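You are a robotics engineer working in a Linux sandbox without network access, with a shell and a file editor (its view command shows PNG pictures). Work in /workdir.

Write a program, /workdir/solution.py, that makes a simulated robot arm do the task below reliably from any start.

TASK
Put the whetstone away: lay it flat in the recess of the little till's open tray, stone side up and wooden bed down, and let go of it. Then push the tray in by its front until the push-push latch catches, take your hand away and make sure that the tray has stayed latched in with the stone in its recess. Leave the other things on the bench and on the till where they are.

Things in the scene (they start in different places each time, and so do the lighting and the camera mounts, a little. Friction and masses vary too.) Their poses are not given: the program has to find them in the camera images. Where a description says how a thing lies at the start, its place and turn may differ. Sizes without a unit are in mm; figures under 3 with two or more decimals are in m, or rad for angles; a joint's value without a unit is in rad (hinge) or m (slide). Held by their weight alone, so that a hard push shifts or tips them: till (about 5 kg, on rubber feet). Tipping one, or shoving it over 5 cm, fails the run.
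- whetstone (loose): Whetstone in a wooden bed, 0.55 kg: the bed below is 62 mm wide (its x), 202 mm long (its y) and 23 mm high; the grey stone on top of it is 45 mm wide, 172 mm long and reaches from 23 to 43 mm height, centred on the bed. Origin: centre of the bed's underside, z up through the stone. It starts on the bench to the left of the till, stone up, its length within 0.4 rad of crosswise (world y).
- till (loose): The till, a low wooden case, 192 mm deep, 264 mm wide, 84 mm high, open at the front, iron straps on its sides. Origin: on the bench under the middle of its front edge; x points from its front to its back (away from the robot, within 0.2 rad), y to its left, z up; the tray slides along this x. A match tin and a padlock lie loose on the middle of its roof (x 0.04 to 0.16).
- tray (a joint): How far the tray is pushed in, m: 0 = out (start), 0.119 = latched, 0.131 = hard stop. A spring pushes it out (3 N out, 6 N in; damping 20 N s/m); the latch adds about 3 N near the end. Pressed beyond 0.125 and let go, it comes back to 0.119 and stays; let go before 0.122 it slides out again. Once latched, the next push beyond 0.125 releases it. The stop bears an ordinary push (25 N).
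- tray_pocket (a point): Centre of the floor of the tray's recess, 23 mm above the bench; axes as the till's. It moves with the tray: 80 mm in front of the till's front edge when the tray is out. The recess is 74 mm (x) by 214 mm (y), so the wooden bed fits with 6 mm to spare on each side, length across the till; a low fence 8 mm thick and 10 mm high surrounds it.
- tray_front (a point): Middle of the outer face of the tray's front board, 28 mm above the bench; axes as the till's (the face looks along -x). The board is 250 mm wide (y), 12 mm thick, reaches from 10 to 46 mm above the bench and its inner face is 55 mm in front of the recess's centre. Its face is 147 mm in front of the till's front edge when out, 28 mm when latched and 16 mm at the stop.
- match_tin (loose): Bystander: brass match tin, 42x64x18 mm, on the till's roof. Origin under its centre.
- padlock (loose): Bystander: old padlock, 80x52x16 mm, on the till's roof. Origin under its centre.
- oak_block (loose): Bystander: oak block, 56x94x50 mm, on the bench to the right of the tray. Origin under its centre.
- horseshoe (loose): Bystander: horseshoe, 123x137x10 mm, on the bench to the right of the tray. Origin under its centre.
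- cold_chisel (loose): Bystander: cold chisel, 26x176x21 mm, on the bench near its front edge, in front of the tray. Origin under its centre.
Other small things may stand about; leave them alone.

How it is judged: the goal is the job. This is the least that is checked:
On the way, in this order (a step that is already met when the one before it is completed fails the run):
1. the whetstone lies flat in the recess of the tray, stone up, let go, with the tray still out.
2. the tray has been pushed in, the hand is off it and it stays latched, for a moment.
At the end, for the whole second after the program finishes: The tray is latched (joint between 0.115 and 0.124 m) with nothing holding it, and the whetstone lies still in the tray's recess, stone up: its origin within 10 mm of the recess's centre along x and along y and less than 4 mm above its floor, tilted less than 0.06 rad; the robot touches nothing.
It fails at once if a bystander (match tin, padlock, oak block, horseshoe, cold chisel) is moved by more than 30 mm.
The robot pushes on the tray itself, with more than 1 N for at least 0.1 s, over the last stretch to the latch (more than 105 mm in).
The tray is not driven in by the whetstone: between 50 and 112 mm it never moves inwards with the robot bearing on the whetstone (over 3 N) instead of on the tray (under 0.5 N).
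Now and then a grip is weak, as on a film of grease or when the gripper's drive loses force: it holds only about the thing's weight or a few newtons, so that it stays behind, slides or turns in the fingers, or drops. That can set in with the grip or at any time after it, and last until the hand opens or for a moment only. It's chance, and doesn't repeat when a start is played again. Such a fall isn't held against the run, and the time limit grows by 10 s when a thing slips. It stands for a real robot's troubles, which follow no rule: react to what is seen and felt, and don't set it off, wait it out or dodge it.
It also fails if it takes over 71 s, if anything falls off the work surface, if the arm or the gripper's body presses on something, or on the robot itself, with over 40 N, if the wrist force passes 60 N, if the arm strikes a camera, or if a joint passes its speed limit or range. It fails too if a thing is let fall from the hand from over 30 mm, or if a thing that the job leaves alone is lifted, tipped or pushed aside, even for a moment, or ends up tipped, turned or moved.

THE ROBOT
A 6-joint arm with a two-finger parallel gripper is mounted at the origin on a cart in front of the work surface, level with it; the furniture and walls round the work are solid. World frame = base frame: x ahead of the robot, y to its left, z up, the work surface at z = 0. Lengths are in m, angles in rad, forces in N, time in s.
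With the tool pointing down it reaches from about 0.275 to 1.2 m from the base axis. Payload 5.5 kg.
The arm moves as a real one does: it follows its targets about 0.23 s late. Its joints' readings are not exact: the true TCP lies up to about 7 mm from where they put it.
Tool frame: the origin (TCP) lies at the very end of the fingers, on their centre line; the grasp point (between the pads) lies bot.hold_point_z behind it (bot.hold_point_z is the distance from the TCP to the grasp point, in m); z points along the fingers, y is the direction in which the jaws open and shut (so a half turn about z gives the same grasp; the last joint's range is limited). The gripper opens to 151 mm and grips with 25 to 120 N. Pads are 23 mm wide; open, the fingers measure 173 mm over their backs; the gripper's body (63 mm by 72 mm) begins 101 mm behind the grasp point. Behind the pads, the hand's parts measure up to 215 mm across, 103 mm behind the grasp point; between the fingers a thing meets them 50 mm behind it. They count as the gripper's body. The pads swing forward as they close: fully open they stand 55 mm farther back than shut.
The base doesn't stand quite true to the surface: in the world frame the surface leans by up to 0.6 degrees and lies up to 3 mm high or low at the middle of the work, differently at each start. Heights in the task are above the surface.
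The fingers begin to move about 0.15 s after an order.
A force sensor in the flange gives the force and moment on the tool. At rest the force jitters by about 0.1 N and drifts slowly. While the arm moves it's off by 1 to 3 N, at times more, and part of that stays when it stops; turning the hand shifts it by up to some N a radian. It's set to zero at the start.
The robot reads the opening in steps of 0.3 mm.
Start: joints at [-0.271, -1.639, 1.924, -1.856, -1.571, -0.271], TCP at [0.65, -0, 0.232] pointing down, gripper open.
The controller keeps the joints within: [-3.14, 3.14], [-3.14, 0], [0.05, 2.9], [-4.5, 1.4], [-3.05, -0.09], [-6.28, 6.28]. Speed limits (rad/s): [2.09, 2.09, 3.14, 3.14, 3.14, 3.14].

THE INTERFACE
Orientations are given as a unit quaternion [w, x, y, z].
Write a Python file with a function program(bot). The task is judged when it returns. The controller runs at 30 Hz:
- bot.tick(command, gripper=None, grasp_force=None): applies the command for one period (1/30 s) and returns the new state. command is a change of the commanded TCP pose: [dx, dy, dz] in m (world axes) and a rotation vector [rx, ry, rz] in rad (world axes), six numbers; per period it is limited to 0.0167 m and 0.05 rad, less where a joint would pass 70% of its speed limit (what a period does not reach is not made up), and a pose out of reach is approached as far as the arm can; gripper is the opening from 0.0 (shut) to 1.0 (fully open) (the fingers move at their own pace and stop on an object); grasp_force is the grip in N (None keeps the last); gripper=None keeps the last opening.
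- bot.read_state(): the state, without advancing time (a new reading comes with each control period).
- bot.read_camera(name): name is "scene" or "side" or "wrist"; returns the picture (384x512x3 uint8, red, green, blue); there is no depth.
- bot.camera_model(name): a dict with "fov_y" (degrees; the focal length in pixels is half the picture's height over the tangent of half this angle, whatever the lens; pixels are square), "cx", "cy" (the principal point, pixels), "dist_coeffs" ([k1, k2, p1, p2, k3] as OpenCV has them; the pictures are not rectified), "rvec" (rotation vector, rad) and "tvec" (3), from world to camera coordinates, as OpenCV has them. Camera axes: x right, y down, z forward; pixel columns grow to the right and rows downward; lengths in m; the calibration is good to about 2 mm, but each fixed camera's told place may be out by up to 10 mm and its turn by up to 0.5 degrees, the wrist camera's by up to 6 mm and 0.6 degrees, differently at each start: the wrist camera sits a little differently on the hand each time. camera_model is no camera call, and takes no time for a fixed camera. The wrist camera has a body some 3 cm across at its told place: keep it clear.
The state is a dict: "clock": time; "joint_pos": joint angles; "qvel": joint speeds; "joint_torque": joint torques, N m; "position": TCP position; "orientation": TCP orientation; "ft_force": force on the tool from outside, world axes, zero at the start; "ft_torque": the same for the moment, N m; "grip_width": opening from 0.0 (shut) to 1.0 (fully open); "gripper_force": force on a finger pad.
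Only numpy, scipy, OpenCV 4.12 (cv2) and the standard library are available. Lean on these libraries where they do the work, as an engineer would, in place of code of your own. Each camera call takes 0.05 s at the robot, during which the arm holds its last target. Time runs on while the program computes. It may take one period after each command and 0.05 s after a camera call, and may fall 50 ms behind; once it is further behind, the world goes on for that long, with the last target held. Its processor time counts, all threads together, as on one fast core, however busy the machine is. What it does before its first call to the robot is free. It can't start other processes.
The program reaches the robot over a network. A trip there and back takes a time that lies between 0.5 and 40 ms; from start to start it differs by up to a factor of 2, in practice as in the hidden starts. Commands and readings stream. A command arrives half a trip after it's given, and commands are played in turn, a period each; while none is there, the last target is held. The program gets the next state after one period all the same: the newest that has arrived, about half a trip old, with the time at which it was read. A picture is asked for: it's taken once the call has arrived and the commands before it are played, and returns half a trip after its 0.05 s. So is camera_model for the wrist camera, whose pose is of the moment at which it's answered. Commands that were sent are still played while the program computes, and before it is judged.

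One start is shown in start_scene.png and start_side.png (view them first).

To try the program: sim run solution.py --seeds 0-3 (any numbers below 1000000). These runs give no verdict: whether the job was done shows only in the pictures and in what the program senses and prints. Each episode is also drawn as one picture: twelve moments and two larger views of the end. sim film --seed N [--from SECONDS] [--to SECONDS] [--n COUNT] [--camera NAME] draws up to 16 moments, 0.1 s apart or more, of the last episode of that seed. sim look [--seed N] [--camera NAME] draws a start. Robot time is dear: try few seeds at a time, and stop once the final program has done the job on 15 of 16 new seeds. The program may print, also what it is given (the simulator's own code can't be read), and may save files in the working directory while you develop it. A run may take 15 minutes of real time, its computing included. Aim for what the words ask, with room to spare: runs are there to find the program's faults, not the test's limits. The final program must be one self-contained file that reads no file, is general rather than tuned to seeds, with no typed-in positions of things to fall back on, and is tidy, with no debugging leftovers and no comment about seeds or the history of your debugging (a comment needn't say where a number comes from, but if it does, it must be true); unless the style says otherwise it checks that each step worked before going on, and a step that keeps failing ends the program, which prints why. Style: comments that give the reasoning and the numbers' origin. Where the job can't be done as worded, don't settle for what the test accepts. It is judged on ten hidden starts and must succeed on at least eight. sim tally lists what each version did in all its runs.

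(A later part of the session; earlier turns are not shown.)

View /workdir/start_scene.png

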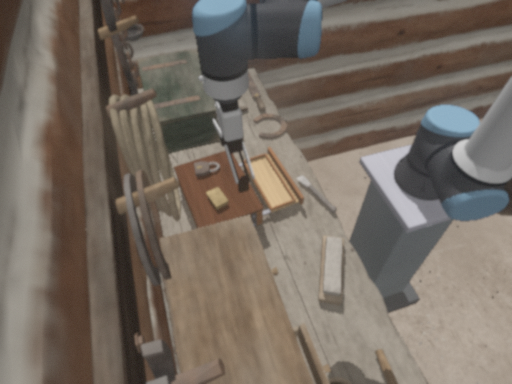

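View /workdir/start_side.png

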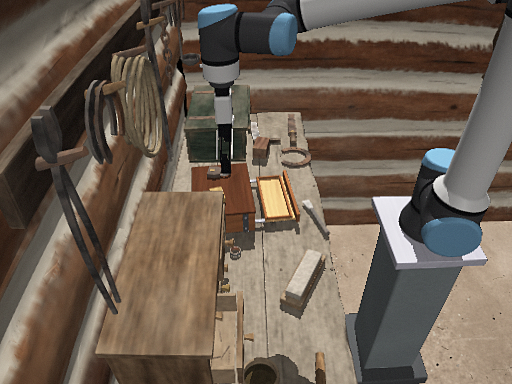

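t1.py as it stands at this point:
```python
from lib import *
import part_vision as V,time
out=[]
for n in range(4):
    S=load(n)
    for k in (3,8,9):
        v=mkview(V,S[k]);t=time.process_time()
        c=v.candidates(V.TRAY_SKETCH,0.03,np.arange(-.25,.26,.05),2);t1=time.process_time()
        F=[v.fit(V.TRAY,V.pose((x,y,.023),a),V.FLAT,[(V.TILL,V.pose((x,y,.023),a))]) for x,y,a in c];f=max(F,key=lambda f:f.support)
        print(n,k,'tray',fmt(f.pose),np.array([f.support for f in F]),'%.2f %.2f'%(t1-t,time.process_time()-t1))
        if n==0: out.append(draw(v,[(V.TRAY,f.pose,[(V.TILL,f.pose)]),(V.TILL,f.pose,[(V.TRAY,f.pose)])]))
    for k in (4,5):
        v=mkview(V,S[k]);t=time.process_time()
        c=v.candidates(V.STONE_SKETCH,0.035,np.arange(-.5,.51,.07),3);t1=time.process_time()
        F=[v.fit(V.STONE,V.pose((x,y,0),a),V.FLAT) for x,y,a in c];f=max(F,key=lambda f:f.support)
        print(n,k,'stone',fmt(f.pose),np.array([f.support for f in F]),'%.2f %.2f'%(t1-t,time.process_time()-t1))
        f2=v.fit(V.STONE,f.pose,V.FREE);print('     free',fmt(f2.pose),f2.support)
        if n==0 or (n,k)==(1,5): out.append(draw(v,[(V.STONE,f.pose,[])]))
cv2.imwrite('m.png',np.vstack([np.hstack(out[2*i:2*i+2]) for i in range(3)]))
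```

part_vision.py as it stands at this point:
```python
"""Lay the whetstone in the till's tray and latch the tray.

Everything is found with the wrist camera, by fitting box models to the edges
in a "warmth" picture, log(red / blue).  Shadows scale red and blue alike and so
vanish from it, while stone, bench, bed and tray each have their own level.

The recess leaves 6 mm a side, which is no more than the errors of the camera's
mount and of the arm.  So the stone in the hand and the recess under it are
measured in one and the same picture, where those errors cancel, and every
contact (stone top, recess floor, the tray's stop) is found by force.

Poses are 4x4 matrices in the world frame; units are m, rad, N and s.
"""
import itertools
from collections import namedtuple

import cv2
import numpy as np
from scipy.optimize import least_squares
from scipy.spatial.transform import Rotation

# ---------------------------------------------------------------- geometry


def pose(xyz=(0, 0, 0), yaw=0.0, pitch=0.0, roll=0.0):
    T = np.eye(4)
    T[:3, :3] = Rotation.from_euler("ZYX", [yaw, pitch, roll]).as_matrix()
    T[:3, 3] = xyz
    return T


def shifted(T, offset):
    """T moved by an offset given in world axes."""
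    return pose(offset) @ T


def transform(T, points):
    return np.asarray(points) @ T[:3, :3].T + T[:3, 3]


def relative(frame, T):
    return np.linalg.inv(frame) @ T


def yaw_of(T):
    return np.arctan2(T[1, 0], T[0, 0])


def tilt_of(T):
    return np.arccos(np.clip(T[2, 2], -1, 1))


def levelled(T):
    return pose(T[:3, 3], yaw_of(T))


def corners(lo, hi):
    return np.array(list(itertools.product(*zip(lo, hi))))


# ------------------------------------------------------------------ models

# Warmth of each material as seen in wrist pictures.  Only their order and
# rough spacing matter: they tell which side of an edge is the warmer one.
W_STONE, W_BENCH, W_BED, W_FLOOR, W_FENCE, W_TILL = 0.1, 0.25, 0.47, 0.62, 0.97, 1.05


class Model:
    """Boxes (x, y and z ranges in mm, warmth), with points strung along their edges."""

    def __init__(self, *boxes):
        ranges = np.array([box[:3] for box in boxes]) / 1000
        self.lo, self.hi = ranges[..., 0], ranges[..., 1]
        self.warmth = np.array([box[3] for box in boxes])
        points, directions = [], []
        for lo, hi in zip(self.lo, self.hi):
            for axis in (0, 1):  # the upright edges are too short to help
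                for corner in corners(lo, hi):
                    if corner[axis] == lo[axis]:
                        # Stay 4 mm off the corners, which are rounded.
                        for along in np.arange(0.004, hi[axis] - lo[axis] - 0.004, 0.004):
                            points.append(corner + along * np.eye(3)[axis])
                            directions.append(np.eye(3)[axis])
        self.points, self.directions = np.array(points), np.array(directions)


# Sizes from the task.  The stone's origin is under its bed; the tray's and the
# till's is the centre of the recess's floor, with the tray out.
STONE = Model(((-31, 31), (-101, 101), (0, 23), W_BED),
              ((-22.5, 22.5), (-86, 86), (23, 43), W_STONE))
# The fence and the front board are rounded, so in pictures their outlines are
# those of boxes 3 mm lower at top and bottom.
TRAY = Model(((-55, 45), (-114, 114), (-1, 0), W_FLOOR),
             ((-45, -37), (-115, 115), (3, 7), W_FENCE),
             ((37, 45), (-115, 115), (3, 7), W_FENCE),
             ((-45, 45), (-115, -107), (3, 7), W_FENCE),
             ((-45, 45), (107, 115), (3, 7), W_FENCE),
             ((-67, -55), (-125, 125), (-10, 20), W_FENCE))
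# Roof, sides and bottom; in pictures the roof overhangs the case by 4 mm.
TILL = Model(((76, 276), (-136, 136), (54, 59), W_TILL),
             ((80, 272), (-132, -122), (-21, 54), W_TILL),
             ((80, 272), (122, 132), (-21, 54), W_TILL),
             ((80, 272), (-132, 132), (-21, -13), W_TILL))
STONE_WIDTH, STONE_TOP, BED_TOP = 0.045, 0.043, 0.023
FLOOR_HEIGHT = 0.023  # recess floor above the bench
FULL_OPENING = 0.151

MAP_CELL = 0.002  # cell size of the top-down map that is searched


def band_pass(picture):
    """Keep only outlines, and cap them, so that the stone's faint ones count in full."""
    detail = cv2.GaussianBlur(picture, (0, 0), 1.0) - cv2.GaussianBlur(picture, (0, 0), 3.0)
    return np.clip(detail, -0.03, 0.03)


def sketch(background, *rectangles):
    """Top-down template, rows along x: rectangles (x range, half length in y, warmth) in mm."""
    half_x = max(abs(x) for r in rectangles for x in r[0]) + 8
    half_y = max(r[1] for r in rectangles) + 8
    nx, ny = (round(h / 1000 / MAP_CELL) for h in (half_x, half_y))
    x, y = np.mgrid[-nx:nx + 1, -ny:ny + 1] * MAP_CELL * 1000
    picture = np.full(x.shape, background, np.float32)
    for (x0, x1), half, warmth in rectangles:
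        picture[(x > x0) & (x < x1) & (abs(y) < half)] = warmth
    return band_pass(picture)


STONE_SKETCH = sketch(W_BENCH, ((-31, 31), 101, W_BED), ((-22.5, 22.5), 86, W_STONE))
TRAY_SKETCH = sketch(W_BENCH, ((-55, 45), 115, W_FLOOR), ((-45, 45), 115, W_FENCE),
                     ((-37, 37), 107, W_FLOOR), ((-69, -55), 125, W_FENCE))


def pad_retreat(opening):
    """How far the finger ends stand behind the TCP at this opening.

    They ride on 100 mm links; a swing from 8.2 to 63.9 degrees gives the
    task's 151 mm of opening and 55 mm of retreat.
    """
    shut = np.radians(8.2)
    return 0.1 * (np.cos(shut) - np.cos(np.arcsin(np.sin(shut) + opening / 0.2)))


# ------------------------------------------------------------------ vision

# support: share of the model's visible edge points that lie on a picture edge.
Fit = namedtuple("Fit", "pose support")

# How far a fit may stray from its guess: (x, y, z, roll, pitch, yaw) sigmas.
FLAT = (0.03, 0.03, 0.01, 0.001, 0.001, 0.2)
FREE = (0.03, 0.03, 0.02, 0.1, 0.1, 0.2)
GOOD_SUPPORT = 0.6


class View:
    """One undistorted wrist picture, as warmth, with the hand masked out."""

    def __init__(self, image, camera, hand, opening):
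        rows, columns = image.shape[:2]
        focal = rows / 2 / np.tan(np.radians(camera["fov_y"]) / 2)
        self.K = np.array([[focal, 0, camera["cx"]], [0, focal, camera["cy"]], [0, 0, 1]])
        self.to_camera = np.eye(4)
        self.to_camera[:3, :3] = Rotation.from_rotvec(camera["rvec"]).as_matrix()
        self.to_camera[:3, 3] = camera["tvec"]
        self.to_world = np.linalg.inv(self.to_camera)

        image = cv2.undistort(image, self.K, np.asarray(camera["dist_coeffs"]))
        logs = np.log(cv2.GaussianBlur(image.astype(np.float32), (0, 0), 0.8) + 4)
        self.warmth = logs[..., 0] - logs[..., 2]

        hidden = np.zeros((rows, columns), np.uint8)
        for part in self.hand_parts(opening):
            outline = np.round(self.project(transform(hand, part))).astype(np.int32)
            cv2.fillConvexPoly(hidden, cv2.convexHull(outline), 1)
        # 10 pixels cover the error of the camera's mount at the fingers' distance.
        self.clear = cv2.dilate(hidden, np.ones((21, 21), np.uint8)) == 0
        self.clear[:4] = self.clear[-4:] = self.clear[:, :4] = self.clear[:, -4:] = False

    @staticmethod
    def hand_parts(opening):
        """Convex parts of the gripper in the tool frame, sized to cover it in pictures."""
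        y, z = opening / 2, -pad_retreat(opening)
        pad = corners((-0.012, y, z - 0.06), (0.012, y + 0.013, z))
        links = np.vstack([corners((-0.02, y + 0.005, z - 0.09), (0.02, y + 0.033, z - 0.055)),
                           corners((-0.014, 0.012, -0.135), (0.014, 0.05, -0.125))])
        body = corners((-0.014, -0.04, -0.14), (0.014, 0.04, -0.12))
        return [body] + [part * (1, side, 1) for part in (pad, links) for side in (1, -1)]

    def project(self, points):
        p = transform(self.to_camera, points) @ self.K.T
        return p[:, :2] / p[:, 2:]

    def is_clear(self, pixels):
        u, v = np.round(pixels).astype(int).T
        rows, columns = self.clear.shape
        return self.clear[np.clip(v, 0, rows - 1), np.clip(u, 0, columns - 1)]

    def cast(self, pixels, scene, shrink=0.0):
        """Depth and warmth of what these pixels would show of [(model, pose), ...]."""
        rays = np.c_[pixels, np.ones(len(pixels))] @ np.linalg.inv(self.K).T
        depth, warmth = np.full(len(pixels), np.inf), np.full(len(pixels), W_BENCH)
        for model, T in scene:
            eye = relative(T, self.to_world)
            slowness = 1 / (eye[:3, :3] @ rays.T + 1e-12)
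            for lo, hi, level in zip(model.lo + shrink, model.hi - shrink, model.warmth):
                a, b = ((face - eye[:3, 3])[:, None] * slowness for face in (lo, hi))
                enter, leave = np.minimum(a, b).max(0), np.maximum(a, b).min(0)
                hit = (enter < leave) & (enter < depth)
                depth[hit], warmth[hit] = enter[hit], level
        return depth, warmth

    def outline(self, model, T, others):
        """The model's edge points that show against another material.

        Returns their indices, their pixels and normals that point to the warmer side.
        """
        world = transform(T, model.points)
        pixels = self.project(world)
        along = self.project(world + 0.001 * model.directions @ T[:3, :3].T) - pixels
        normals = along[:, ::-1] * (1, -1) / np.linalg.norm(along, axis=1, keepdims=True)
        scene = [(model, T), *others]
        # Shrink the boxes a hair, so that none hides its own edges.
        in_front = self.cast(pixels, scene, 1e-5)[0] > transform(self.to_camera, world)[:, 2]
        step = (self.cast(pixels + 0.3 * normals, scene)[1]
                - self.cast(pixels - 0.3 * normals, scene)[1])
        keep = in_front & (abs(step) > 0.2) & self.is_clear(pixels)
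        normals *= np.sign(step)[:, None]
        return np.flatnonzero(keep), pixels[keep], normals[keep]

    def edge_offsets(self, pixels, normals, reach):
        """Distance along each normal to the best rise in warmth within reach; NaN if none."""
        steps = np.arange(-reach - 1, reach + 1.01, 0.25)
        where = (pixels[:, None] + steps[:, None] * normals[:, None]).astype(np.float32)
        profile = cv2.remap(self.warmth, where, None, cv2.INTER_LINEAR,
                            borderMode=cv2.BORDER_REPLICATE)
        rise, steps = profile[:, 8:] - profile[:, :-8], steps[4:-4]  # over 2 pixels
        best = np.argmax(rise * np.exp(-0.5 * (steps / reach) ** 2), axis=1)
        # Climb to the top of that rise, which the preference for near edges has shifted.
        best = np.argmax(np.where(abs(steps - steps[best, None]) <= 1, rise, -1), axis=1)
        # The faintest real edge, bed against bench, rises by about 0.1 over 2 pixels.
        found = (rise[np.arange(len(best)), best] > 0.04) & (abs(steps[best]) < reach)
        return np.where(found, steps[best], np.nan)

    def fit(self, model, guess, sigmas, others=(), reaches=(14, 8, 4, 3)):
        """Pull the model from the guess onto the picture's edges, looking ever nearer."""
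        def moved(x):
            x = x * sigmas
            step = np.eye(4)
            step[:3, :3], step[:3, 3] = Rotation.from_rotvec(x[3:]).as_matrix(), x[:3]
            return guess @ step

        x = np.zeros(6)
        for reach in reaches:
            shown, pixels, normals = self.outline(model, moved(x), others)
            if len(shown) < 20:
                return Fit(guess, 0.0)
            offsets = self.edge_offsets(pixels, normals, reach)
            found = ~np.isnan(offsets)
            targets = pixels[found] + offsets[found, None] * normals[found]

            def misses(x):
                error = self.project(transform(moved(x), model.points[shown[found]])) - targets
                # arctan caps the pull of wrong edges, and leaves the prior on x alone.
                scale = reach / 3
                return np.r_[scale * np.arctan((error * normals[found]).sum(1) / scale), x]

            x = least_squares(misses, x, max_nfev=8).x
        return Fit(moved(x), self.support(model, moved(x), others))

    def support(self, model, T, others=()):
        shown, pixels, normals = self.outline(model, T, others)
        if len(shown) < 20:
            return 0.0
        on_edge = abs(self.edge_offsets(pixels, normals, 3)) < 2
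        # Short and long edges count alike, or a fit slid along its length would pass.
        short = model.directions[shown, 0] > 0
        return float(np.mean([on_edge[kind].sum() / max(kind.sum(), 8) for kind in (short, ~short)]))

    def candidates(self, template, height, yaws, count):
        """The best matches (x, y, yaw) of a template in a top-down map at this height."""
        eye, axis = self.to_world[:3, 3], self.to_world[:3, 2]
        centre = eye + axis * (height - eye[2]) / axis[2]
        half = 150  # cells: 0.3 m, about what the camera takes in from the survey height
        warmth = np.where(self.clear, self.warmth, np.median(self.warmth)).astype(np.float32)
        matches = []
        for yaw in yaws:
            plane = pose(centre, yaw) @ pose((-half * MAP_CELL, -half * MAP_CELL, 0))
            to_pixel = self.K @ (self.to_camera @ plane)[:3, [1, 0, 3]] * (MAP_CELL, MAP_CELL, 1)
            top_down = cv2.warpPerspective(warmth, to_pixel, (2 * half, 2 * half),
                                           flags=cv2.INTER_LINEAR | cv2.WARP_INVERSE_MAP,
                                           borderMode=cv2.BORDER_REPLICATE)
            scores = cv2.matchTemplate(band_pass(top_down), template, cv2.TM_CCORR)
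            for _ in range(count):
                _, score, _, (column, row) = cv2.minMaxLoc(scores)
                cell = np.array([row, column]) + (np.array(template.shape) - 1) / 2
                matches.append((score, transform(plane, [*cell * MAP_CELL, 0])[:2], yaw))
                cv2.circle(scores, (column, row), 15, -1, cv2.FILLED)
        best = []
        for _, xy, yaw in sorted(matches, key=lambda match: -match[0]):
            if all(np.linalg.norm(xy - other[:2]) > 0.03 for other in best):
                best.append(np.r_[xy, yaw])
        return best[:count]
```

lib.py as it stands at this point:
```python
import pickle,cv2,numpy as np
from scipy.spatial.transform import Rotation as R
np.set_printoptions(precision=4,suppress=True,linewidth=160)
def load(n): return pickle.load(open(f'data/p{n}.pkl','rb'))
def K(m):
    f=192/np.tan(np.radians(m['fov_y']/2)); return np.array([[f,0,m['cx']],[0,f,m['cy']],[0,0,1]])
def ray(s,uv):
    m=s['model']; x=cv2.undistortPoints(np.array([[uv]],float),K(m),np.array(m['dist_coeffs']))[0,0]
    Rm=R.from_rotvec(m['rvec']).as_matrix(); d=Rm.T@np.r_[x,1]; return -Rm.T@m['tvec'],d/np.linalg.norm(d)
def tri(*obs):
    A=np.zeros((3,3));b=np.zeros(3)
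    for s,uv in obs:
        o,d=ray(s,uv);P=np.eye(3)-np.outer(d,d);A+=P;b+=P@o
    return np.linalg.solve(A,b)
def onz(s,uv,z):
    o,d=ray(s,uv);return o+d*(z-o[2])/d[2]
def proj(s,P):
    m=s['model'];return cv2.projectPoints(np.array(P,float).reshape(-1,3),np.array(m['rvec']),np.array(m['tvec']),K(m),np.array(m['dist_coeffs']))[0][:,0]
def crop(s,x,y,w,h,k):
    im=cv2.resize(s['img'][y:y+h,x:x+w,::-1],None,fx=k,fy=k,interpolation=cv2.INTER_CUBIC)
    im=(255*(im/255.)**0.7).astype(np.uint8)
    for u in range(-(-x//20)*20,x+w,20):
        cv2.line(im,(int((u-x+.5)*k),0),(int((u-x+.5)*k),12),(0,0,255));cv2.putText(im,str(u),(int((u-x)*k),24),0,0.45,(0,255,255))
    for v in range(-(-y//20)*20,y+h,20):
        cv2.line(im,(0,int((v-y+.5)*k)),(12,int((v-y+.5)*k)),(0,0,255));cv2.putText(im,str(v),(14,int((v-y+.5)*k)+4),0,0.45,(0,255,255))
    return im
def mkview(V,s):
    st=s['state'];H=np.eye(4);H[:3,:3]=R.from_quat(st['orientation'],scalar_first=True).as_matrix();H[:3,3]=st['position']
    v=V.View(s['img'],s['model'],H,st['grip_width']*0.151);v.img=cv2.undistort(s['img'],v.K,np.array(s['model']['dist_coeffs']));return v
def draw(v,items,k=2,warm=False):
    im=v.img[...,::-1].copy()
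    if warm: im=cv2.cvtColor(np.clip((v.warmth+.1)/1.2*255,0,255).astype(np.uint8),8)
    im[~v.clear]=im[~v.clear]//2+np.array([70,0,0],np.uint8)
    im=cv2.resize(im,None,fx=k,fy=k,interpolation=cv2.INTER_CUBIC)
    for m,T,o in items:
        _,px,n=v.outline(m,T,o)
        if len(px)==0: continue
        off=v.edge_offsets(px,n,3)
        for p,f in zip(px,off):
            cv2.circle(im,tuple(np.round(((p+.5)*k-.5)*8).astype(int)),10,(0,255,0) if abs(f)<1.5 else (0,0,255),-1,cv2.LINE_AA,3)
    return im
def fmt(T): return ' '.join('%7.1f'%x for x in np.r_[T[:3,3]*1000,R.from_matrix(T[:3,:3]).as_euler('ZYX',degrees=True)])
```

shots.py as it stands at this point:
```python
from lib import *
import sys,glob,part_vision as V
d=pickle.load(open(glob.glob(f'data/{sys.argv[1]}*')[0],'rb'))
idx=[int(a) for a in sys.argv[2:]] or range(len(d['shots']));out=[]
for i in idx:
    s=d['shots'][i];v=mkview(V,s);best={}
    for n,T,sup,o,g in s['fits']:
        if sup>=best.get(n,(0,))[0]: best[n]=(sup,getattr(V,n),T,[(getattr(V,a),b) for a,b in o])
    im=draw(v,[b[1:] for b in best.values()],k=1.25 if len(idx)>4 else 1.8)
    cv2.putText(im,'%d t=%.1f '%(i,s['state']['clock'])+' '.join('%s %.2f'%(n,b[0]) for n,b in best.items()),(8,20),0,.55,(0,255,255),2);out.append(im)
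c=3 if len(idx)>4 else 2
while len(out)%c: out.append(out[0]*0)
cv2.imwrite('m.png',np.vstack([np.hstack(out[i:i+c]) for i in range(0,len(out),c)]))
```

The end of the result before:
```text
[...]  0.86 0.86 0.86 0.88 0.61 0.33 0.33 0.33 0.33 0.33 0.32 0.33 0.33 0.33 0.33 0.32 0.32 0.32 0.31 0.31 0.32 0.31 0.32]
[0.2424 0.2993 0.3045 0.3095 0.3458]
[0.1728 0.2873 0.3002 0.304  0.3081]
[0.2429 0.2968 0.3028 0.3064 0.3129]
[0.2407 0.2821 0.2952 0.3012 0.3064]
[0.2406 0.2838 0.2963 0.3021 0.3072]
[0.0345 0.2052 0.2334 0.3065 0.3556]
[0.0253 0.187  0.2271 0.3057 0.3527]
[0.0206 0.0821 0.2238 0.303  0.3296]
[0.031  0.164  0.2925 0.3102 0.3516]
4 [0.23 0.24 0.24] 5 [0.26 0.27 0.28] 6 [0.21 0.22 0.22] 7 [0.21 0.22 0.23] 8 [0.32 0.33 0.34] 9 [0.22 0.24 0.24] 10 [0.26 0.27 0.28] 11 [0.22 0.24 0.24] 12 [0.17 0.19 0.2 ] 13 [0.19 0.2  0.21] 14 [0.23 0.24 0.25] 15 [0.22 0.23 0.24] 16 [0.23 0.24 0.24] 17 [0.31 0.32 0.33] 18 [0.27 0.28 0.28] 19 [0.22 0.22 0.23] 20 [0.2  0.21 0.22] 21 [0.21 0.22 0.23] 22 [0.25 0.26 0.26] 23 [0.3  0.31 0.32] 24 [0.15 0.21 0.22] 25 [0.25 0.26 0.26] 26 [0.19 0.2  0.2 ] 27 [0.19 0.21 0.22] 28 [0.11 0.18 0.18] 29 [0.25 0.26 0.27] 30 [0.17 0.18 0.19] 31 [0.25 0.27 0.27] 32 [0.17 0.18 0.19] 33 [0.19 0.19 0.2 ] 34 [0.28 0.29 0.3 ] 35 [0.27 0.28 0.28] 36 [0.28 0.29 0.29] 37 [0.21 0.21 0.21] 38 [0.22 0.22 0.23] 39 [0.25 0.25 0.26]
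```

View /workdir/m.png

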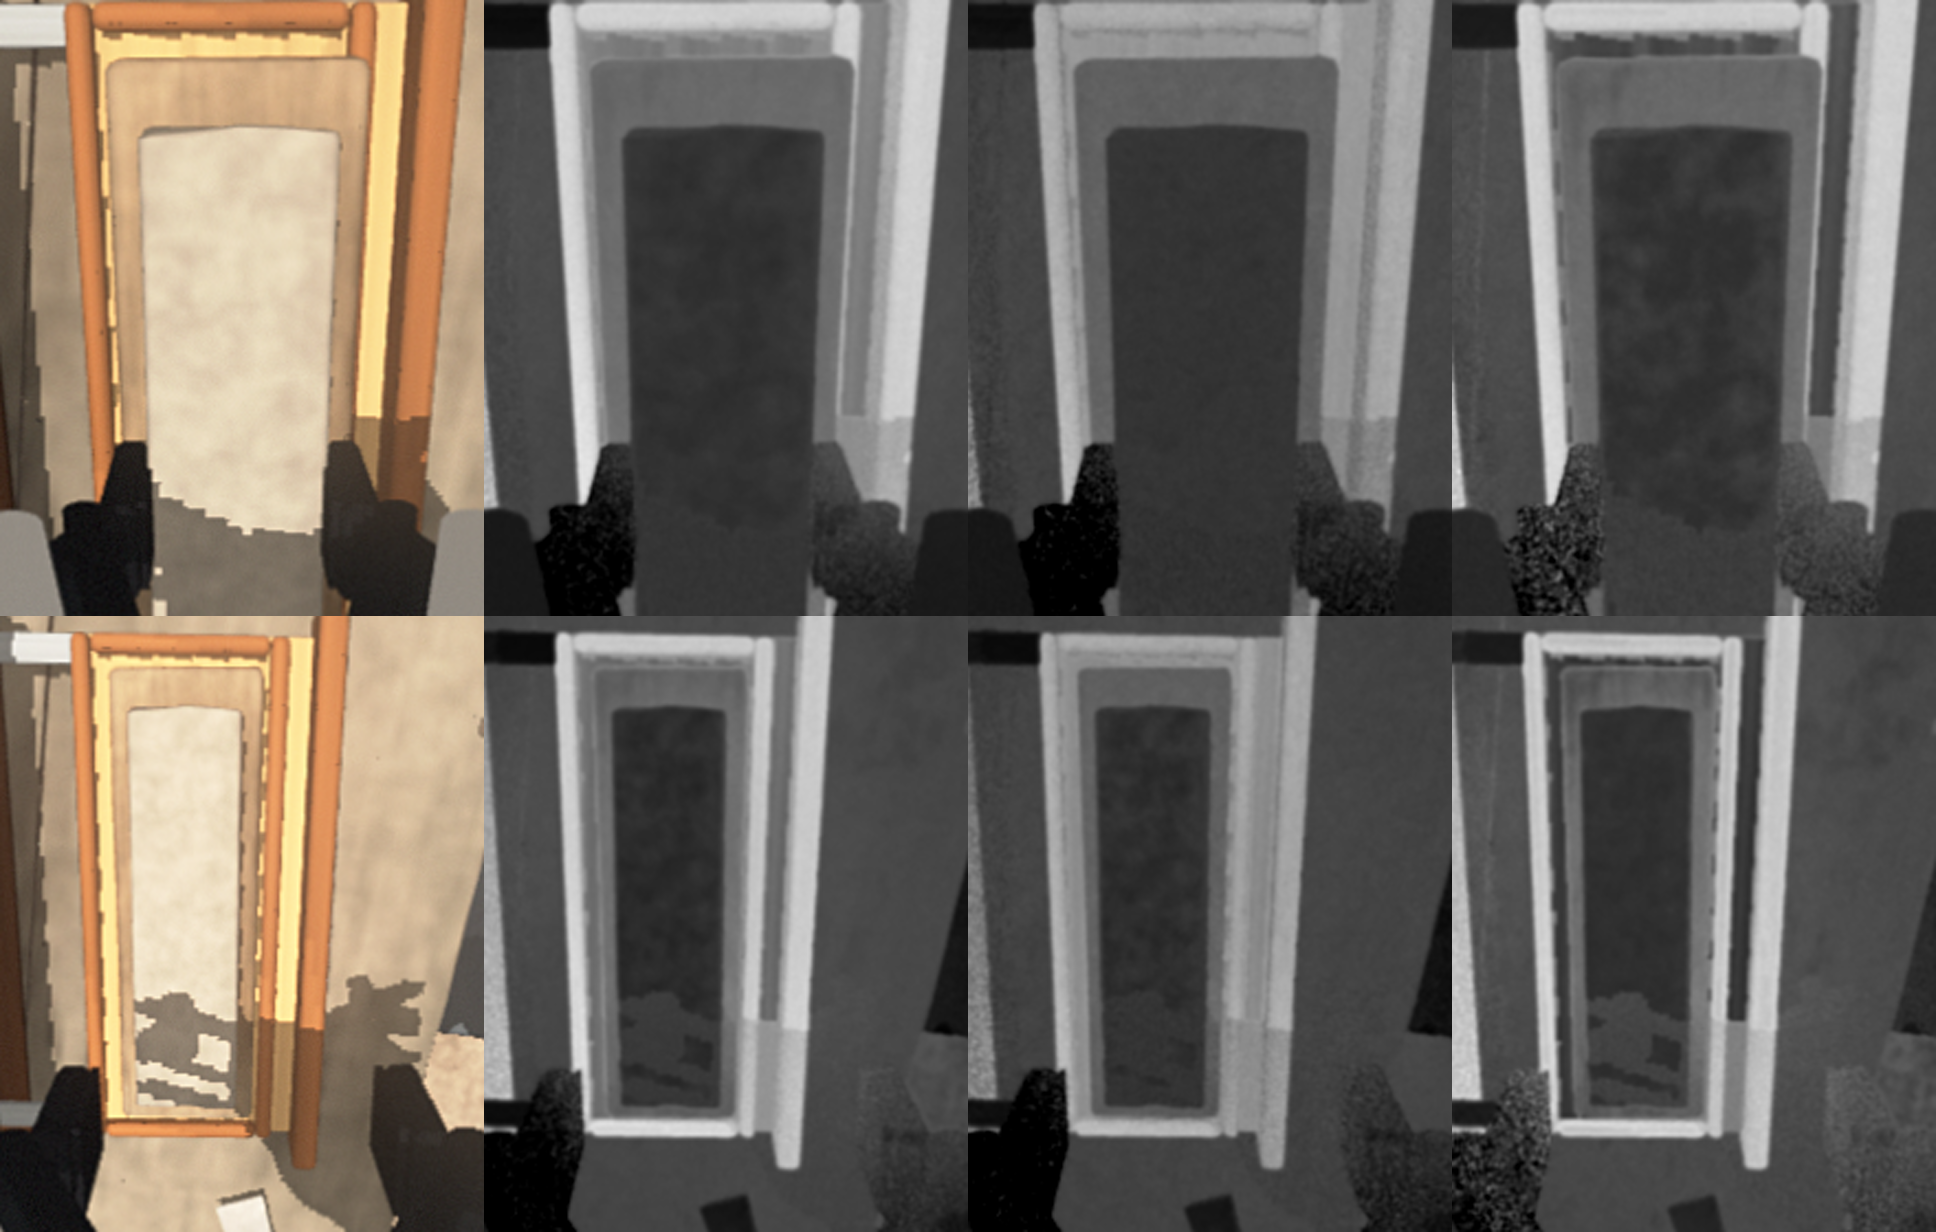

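```bash
cd /workdir; python3 - <<'E'
s=open('part_vision.py').read()
def rep(a,b):
    global s
    assert s.count(a)==1,a
    s=s.replace(a,b)
def between(a,b,new):
    global s
    i=s.index(a);j=s.index(b,i);s=s[:i]+new+s[j:]
between("# Warmth of each material","class Model",'''# Warmth of each material relative to the bench, as measured in wrist pictures.
W_STONE, W_BENCH, W_BED, W_FLOOR, W_FENCE, W_TILL = -0.11, 0.0, 0.17, 0.38, 0.62, 0.75


''')
between("def band_pass","def sketch",'''def band_pass(picture, ceiling):
    """Keep only the outlines among materials that are no warmer than the ceiling."""
    picture = np.clip(picture, W_STONE, ceiling)
    return cv2.GaussianBlur(picture, (0, 0), 1.0) - cv2.GaussianBlur(picture, (0, 0), 3.0)


''')
rep("def sketch(background, *rectangles):","def sketch(*rectangles):")
rep("np.full(x.shape, background, np.float32)","np.full(x.shape, W_BENCH, np.float32)")
rep("return band_pass(picture)","return picture")
between("STONE_SKETCH =","def pad_retreat",'''STONE_SKETCH = sketch(((-31, 31), 101, W_BED), ((-22.5, 22.5), 86, W_STONE))
TRAY_SKETCH = sketch(((-55, 45), 115, W_FLOOR), ((-45, 45), 115, W_FENCE),
                     ((-37, 37), 107, W_FLOOR), ((-69, -55), 125, W_FENCE))


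''')
rep("cv2.matchTemplate(band_pass(top_down), template, cv2.TM_CCORR)","cv2.matchTemplate(band_pass(top_down, template.max()), pattern, cv2.TM_CCORR)")
rep("        matches = []\n","        pattern, matches = band_pass(template, template.max()), []\n")
rep("def __init__(self, image, camera, hand, opening):","def __init__(self, image, camera, hand, opening, bench_colour):")
between("        image = cv2.undistort","        hidden =",'''        image = cv2.undistort(image, self.K, np.asarray(camera["dist_coeffs"]))
        red, green = np.moveaxis(colour_ratios(image) - bench_colour, 2, 0)
        # Red saturates first on the pale floor of the tray; green, which follows it
        # at about 1 to 1.6 on these woods, then stands in.
        self.warmth = np.maximum(red, 1.6 * green)

''')
rep('''class View:''','''def colour_ratios(image):
    """log(red / blue) and log(green / blue); the 4 tames the noise of dark pixels."""
    logs = np.log(cv2.GaussianBlur(image.astype(np.float32), (0, 0), 0.8) + 4)
    return logs[..., :2] - logs[..., 2:]


def bench_colour(image):
    """The bench's colour ratios in this light: it is what fills most of a survey picture
    between the greys (under 0.1) and the brown woods (over 0.45)."""
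    ratios = colour_ratios(image).reshape(-1, 2)
    return np.median(ratios[(ratios[:, 0] > 0.1) & (ratios[:, 0] < 0.45)], axis=0)


# Points of a model that show in a picture: their indices, pixels, normals (towards the
# warmer side), the warmth due on either side, and whether no other model adjoins them.
Outline = namedtuple("Outline", "index pixels normals cold warm own")


class View:''')
between("    def cast(","    def candidates",'''    def cast(self, pixels, scene, shrink=0.0):
        """Depth, warmth and number in [(model, pose), ...] of what these pixels would show."""
        rays = np.c_[pixels, np.ones(len(pixels))] @ np.linalg.inv(self.K).T
        depth, warmth, number = (np.full(len(pixels), fill) for fill in (np.inf, W_BENCH, -1))
        for n, (model, T) in enumerate(scene):
            eye = relative(T, self.to_world)
            slowness = 1 / (eye[:3, :3] @ rays.T + 1e-12)
            for lo, hi, level in zip(model.lo + shrink, model.hi - shrink, model.warmth):
                a, b = ((face - eye[:3, 3])[:, None] * slowness for face in (lo, hi))
                enter, leave = np.minimum(a, b).max(0), np.maximum(a, b).min(0)
                hit = (enter < leave) & (enter < depth)
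                depth[hit], warmth[hit], number[hit] = enter[hit], level, n
        return depth, warmth, number

    def outline(self, model, T, others):
        """The model's edge points that are in sight and show against another material."""
        world = transform(T, model.points)
        pixels = self.project(world)
        along = self.project(world + 0.001 * model.directions @ T[:3, :3].T) - pixels
        normals = along[:, ::-1] * (1, -1) / np.linalg.norm(along, axis=1, keepdims=True)
        scene = [(model, T), *others]
        # Shrink the boxes a hair, so that none hides its own edges.
        in_sight = self.cast(pixels, scene, 1e-5)[0] > transform(self.to_camera, world)[:, 2]
        _, ahead, ahead_number = self.cast(pixels + 0.3 * normals, scene)
        _, behind, behind_number = self.cast(pixels - 0.3 * normals, scene)
        keep = in_sight & (abs(ahead - behind) > 0.15) & self.is_clear(pixels)
        fields = (np.arange(len(pixels)), pixels, normals * np.sign(ahead - behind)[:, None],
                  np.minimum(ahead, behind), np.maximum(ahead, behind),
                  np.maximum(ahead_number, behind_number) == 0)
        return Outline(*(field[keep] for field in fields))

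    def edge_offsets(self, outline, reach):
        """Pixels along each normal to the nearest edge of the right kind; NaN if there's none."""
        steps = np.arange(-reach - 2, reach + 2.01, 0.25)
        where = outline.pixels[:, None] + steps[:, None] * outline.normals[:, None]
        profile = cv2.remap(self.warmth, where.astype(np.float32), None, cv2.INTER_LINEAR,
                            borderMode=cv2.BORDER_REPLICATE)
        steps = steps[8:-8]
        cold, warm = outline.cold[:, None], outline.warm[:, None]
        # The rise over 2 pixels, as a share of the step that is due; blur leaves about 0.6.
        rise = (profile[:, 12:-4] - profile[:, 4:-12]) / (warm - cold)
        # Sides that are too warm belong to other materials.  Too cold is no objection,
        # as glare and saturation do that.
        excess = (np.maximum(profile[:, :-16] - cold, 0) / 0.2) ** 2 \\
            + (np.maximum(profile[:, 16:] - warm, 0) / 0.3) ** 2
        merit = np.minimum(rise, 0.7) * np.exp(-excess)
        best = np.argmax(merit * np.exp(-0.5 * (steps / reach) ** 2), axis=1)
        found = merit[np.arange(len(best)), best] > 0.2
        # Climb to the top of that rise, which the preference for near edges has shifted.
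        best = np.argmax(np.where(abs(steps - steps[best, None]) <= 1.25, rise, -1), axis=1)
        return np.where(found & (abs(steps[best]) < reach), steps[best], np.nan)

    def fit(self, model, guess, sigmas, others=(), reaches=(14, 8, 4, 3)):
        """Pull the model from the guess onto the picture's edges, looking ever nearer."""
        def moved(x):
            x = x * sigmas
            step = np.eye(4)
            step[:3, :3], step[:3, 3] = Rotation.from_rotvec(x[3:]).as_matrix(), x[:3]
            return guess @ step

        x = np.zeros(6)
        for reach in reaches:
            outline = self.outline(model, moved(x), others)
            if len(outline.index) < 20:
                return Fit(guess, 0.0)
            offsets = self.edge_offsets(outline, reach)
            found = ~np.isnan(offsets)
            points, normals = model.points[outline.index[found]], outline.normals[found]
            targets = outline.pixels[found] + offsets[found, None] * normals

            def misses(x):
                error = ((self.project(transform(moved(x), points)) - targets) * normals).sum(1)
                # arctan caps the pull of wrong edges, and leaves the prior on x alone.
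                scale = reach / 3
                return np.r_[scale * np.arctan(error / scale), x]

            x = least_squares(misses, x, max_nfev=8).x
        return Fit(moved(x), self.support(model, moved(x), others))

    def support(self, model, T, others):
        outline = self.outline(model, T, others)
        if len(outline.index) < 20:
            return 0.0
        on_edge = abs(self.edge_offsets(outline, 3)) < 2
        # Short and long edges count alike, or a fit slid along its length would pass,
        # and too few points in sight count against the fit.
        short = model.directions[outline.index, 0] > 0
        return float(np.mean([on_edge[kind].sum() / max(kind.sum(), least) for kind, least in
                              ((short & outline.own, 8), (~short & outline.own, 30))]))

''')
rep("GOOD_SUPPORT = 0.6","IN_JAWS = (0.002, 0.01, 0.005, 0.05, 0.003, 0.01)  # it can slide, and pivot about its x\nGOOD_SUPPORT = 0.65")
open('part_vision.py','w').write(s)

s=open('lib.py').read()
rep("st['grip_width']*0.151)","st['grip_width']*0.151,s['bench'] if 'bench' in s else V.bench_colour(s['img']))")
rep('''        _,px,n=v.outline(m,T,o)
''','''        ol=v.outline(m,T,o);px=ol.pixels
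''')
rep("off=v.edge_offsets(px,n,3)","off=v.edge_offsets(ol,3)")
rep("(v.warmth+.1)/1.2","(v.warmth+.3)/1.2")
s+='''
def run(name,V):
    import glob
    d=pickle.load(open(glob.glob(f'data/{name}*')[0],'rb'));b=V.bench_colour(d['shots'][0]['img'])
    for s in d['shots']: s['bench']=b
    return d
'''
open('lib.py','w').write(s)
s=open('shots.py').read()
rep("d=pickle.load(open(glob.glob(f'data/{sys.argv[1]}*')[0],'rb'))","d=run(sys.argv[1],V)")
open('shots.py','w').write(s)
E
python3 t1.py; cat > t2.py <<'E'
from lib import *
import part_vision as V,time
d=run('r2237347',V);S=d['shots'];out=[]
def H(s):
    st=s['state'];T=np.eye(4);T[:3,:3]=R.from_quat(st['orientation'],scalar_first=True).as_matrix();T[:3,3]=st['position'];return T
tray=S[0]['fits'][0][1];tray=max(S[0]['fits'],key=lambda f:f[2])[1]
fur=[(V.TRAY,tray),(V.TILL,tray)]
g=None
for i in (3,4,5,6):
    v=mkview(V,S[i])
    if g is None: f=v.fit(V.STONE,S[i]['fits'][0][4],V.FLAT,fur,(20,14,8,4,3))
    else: f=v.fit(V.STONE,H(S[i])@g,V.IN_JAWS,fur,(8,4,3))
    g0=g;g=V.relative(H(S[i]),f.pose);print(i,fmt(f.pose),f.support,'' if g0 is None else fmt(V.relative(g0,g)))
    it=[(V.STONE,f.pose,fur)]
    if i>4:
        t=v.fit(V.TRAY,tray,V.FLAT,[(V.STONE,f.pose),(V.TILL,tray)],(20,14,8,4,3));print('  tray',fmt(t.pose),t.support);tray=t.pose;fur=[(V.TRAY,tray),(V.TILL,tray)]
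    if i in(5,6):out.append(draw(v,it,1.8))
for i in (7,8):
    v=mkview(V,S[i]);F=[]
    for base in (0,.028):
        for x,y,a in v.candidates(V.STONE_SKETCH,base+.035,np.arange(-1.5,1.6,.07),3):
            f=v.fit(V.STONE,V.pose((x,y,base),a),V.FREE,fur);print(i,base,fmt(f.pose),'%.2f'%f.support);F.append(f)
    f=max(F,key=lambda f:f.support);out.append(draw(v,[(V.STONE,f.pose,fur)],1.8,i==8))
    t=v.fit(V.TRAY,tray,V.FLAT,[(V.STONE,f.pose),(V.TILL,tray)],(20,14,8,4,3));print('  tray',fmt(t.pose),t.support)
    f=v.fit(V.STONE,V.levelled(f.pose),V.FLAT,[(V.TRAY,t.pose)],(4,3));print('  flat',fmt(V.relative(t.pose,f.pose)),f.support)
cv2.imwrite('m.png',np.vstack([np.hstack(out[:2]),np.hstack(out[2:])]))
E
python3 t2.py
```

View /workdir/m.png

```text
0 3 tray   479.2  -137.1    28.4     1.6     0.0     0.0 [0.9734 0.2152] 0.03 0.06
0 8 tray   477.6  -137.5    24.2     1.5     0.0    -0.0 [0.9884 0.355 ] 0.03 0.04
0 9 tray   477.5  -138.9    26.2     1.4    -0.0     0.0 [0.9924 0.4405] 0.03 0.05
0 4 stone   561.7   233.0    -3.3    15.7    -0.0     0.0 [1.     0.425  0.4243] 0.03 0.05
     free   562.0   233.2    -3.5    15.6    -1.1     0.9 1.0
0 5 stone   564.6   234.7    -4.5    15.6    -0.0     0.0 [1.     0.4333 0.4964] 0.03 0.04
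     free   565.0   233.7    -1.3    15.8    -1.6     1.6 1.0
1 3 tray   535.0  -153.9    26.8    -8.9     0.0     0.0 [0.9978 0.4336] 0.03 0.05
1 8 tray   536.5  -145.7    25.5    -8.9     0.0     0.0 [0.9762 0.3755] 0.03 0.04
1 9 tray   544.0  -148.4    24.8    -9.1    -0.1     0.0 [0.955  0.4172] 0.03 0.05
1 4 stone   538.2   343.7    -2.7     0.0     0.0     0.0 [0.9896 0.4132 0.4134] 0.04 0.04
     free   538.0   344.2    -3.6    -0.3    -0.1     2.0 1.0
1 5 stone   541.9   353.5     1.5    -0.3    -0.0     0.0 [1.     0.4675 0.4111] 0.03 0.04
     free   542.3   354.1     0.2    -0.2    -0.8     0.9 1.0
2 3 tray   485.2  -127.2    34.3     6.9     0.0     0.0 [0.8504 0.191 ] 0.03 0.05
2 8 tray   488.8  -128.4    27.5     6.9     0.0     0.0 [0.9834 0.3859] 0.03 0.04
2 9 tray   487.9  -136.1    29.4     6.9     0.0     0.0 [0.9925 0.4642] 0.03 0.05
2 4 stone   507.8   345.7    -3.4     5.1     0.0     0.0 [1.     0.4222 0.4389] 0.03 0.04
     free   507.3   346.0    -3.9     4.8     1.2     1.6 1.0
2 5 stone   517.6   346.9    -0.4     4.9    -0.0    -0.0 [0.9688 0.4167 0.425 ] 0.03 0.04
     free   518.0   346.7     0.3     4.8    -0.7    -0.6 0.96875
3 3 tray   551.7  -127.8    31.5     1.7     0.0     0.0 [0.9871 0.4248] 0.03 0.05
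3 8 tray   554.4  -124.1    31.9     1.6     0.0     0.0 [0.98   0.4661] 0.03 0.04
3 9 tray   558.6  -128.0    32.7     1.6    -0.1    -0.0 [0.9524 0.3936] 0.03 0.04
3 4 stone   565.6   255.7     1.8     5.9    -0.0     0.0 [0.9896 0.4493 0.4278] 0.03 0.04
     free   565.8   256.0     2.1     5.7    -0.8     1.3 1.0
3 5 stone   571.0   260.3     4.7     5.6    -0.0     0.0 [0.9889 0.4829 0.4742] 0.03 0.04
     free   571.4   260.5     4.5     5.7    -1.3     1.1 1.0
3   521.6   344.7     0.4     5.1    -0.1     0.0 0.9880952380952381 
4   520.7   344.3    29.4     5.1    -0.0     0.1 0.9880952380952381     0.1     0.0    -0.0    -0.0    -0.1     0.1
5   483.6  -128.3    69.3     6.9    -0.1     0.5 0.9875     0.0     0.2    -0.1     0.0    -0.1     0.3
  tray   488.0  -130.5    28.3     6.8     0.0    -0.0 0.8509316770186335
6   482.3  -128.3    38.9     7.4     8.4     4.7 0.9875    -0.1    -0.0     0.1    -0.0     0.0    -0.1
  tray   487.9  -130.2    27.5     6.8     0.0    -0.0 0.9830508474576272
7 0   486.0  -139.4    26.1     7.4     0.8     1.1 0.47
7 0   485.6  -131.2    23.3     7.2     0.0     0.2 1.00
7 0   533.3  -125.9    -0.8     6.7     9.8    -0.5 0.27
7 0.028   485.6  -131.1    23.2     7.2     0.1     0.2 1.00
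7 0.028   489.3  -166.6    26.8     7.5     1.0     2.8 0.41
7 0.028   479.0   -85.5    27.2     6.6     1.2    -4.7 0.44
  tray   489.1  -129.9    29.3     6.8     0.0    -0.0 0.9426229508196722
  flat    -3.6    -0.9    -6.1     0.4    -0.0     0.0 1.0
8 0   479.8  -113.5     0.1     7.4    -0.0     0.0 0.00
8 0   483.9  -145.2     0.0     7.4    -0.0     0.0 0.06
8 0   479.7   -86.9    23.5     7.0     0.7     0.2 0.35
8 0.028   485.1  -131.3    24.1     7.2     1.2    -1.1 1.00
8 0.028   480.0   -87.0    25.2     7.3     0.5    -1.5 0.37
8 0.028   489.8  -167.6    25.5     7.1     1.2     0.6 0.38
  tray   489.7  -129.5    28.9     6.9     0.0    -0.0 0.9311905746176106
  flat    -4.4    -0.9    -6.2     0.2    -0.0    -0.0 1.0
```

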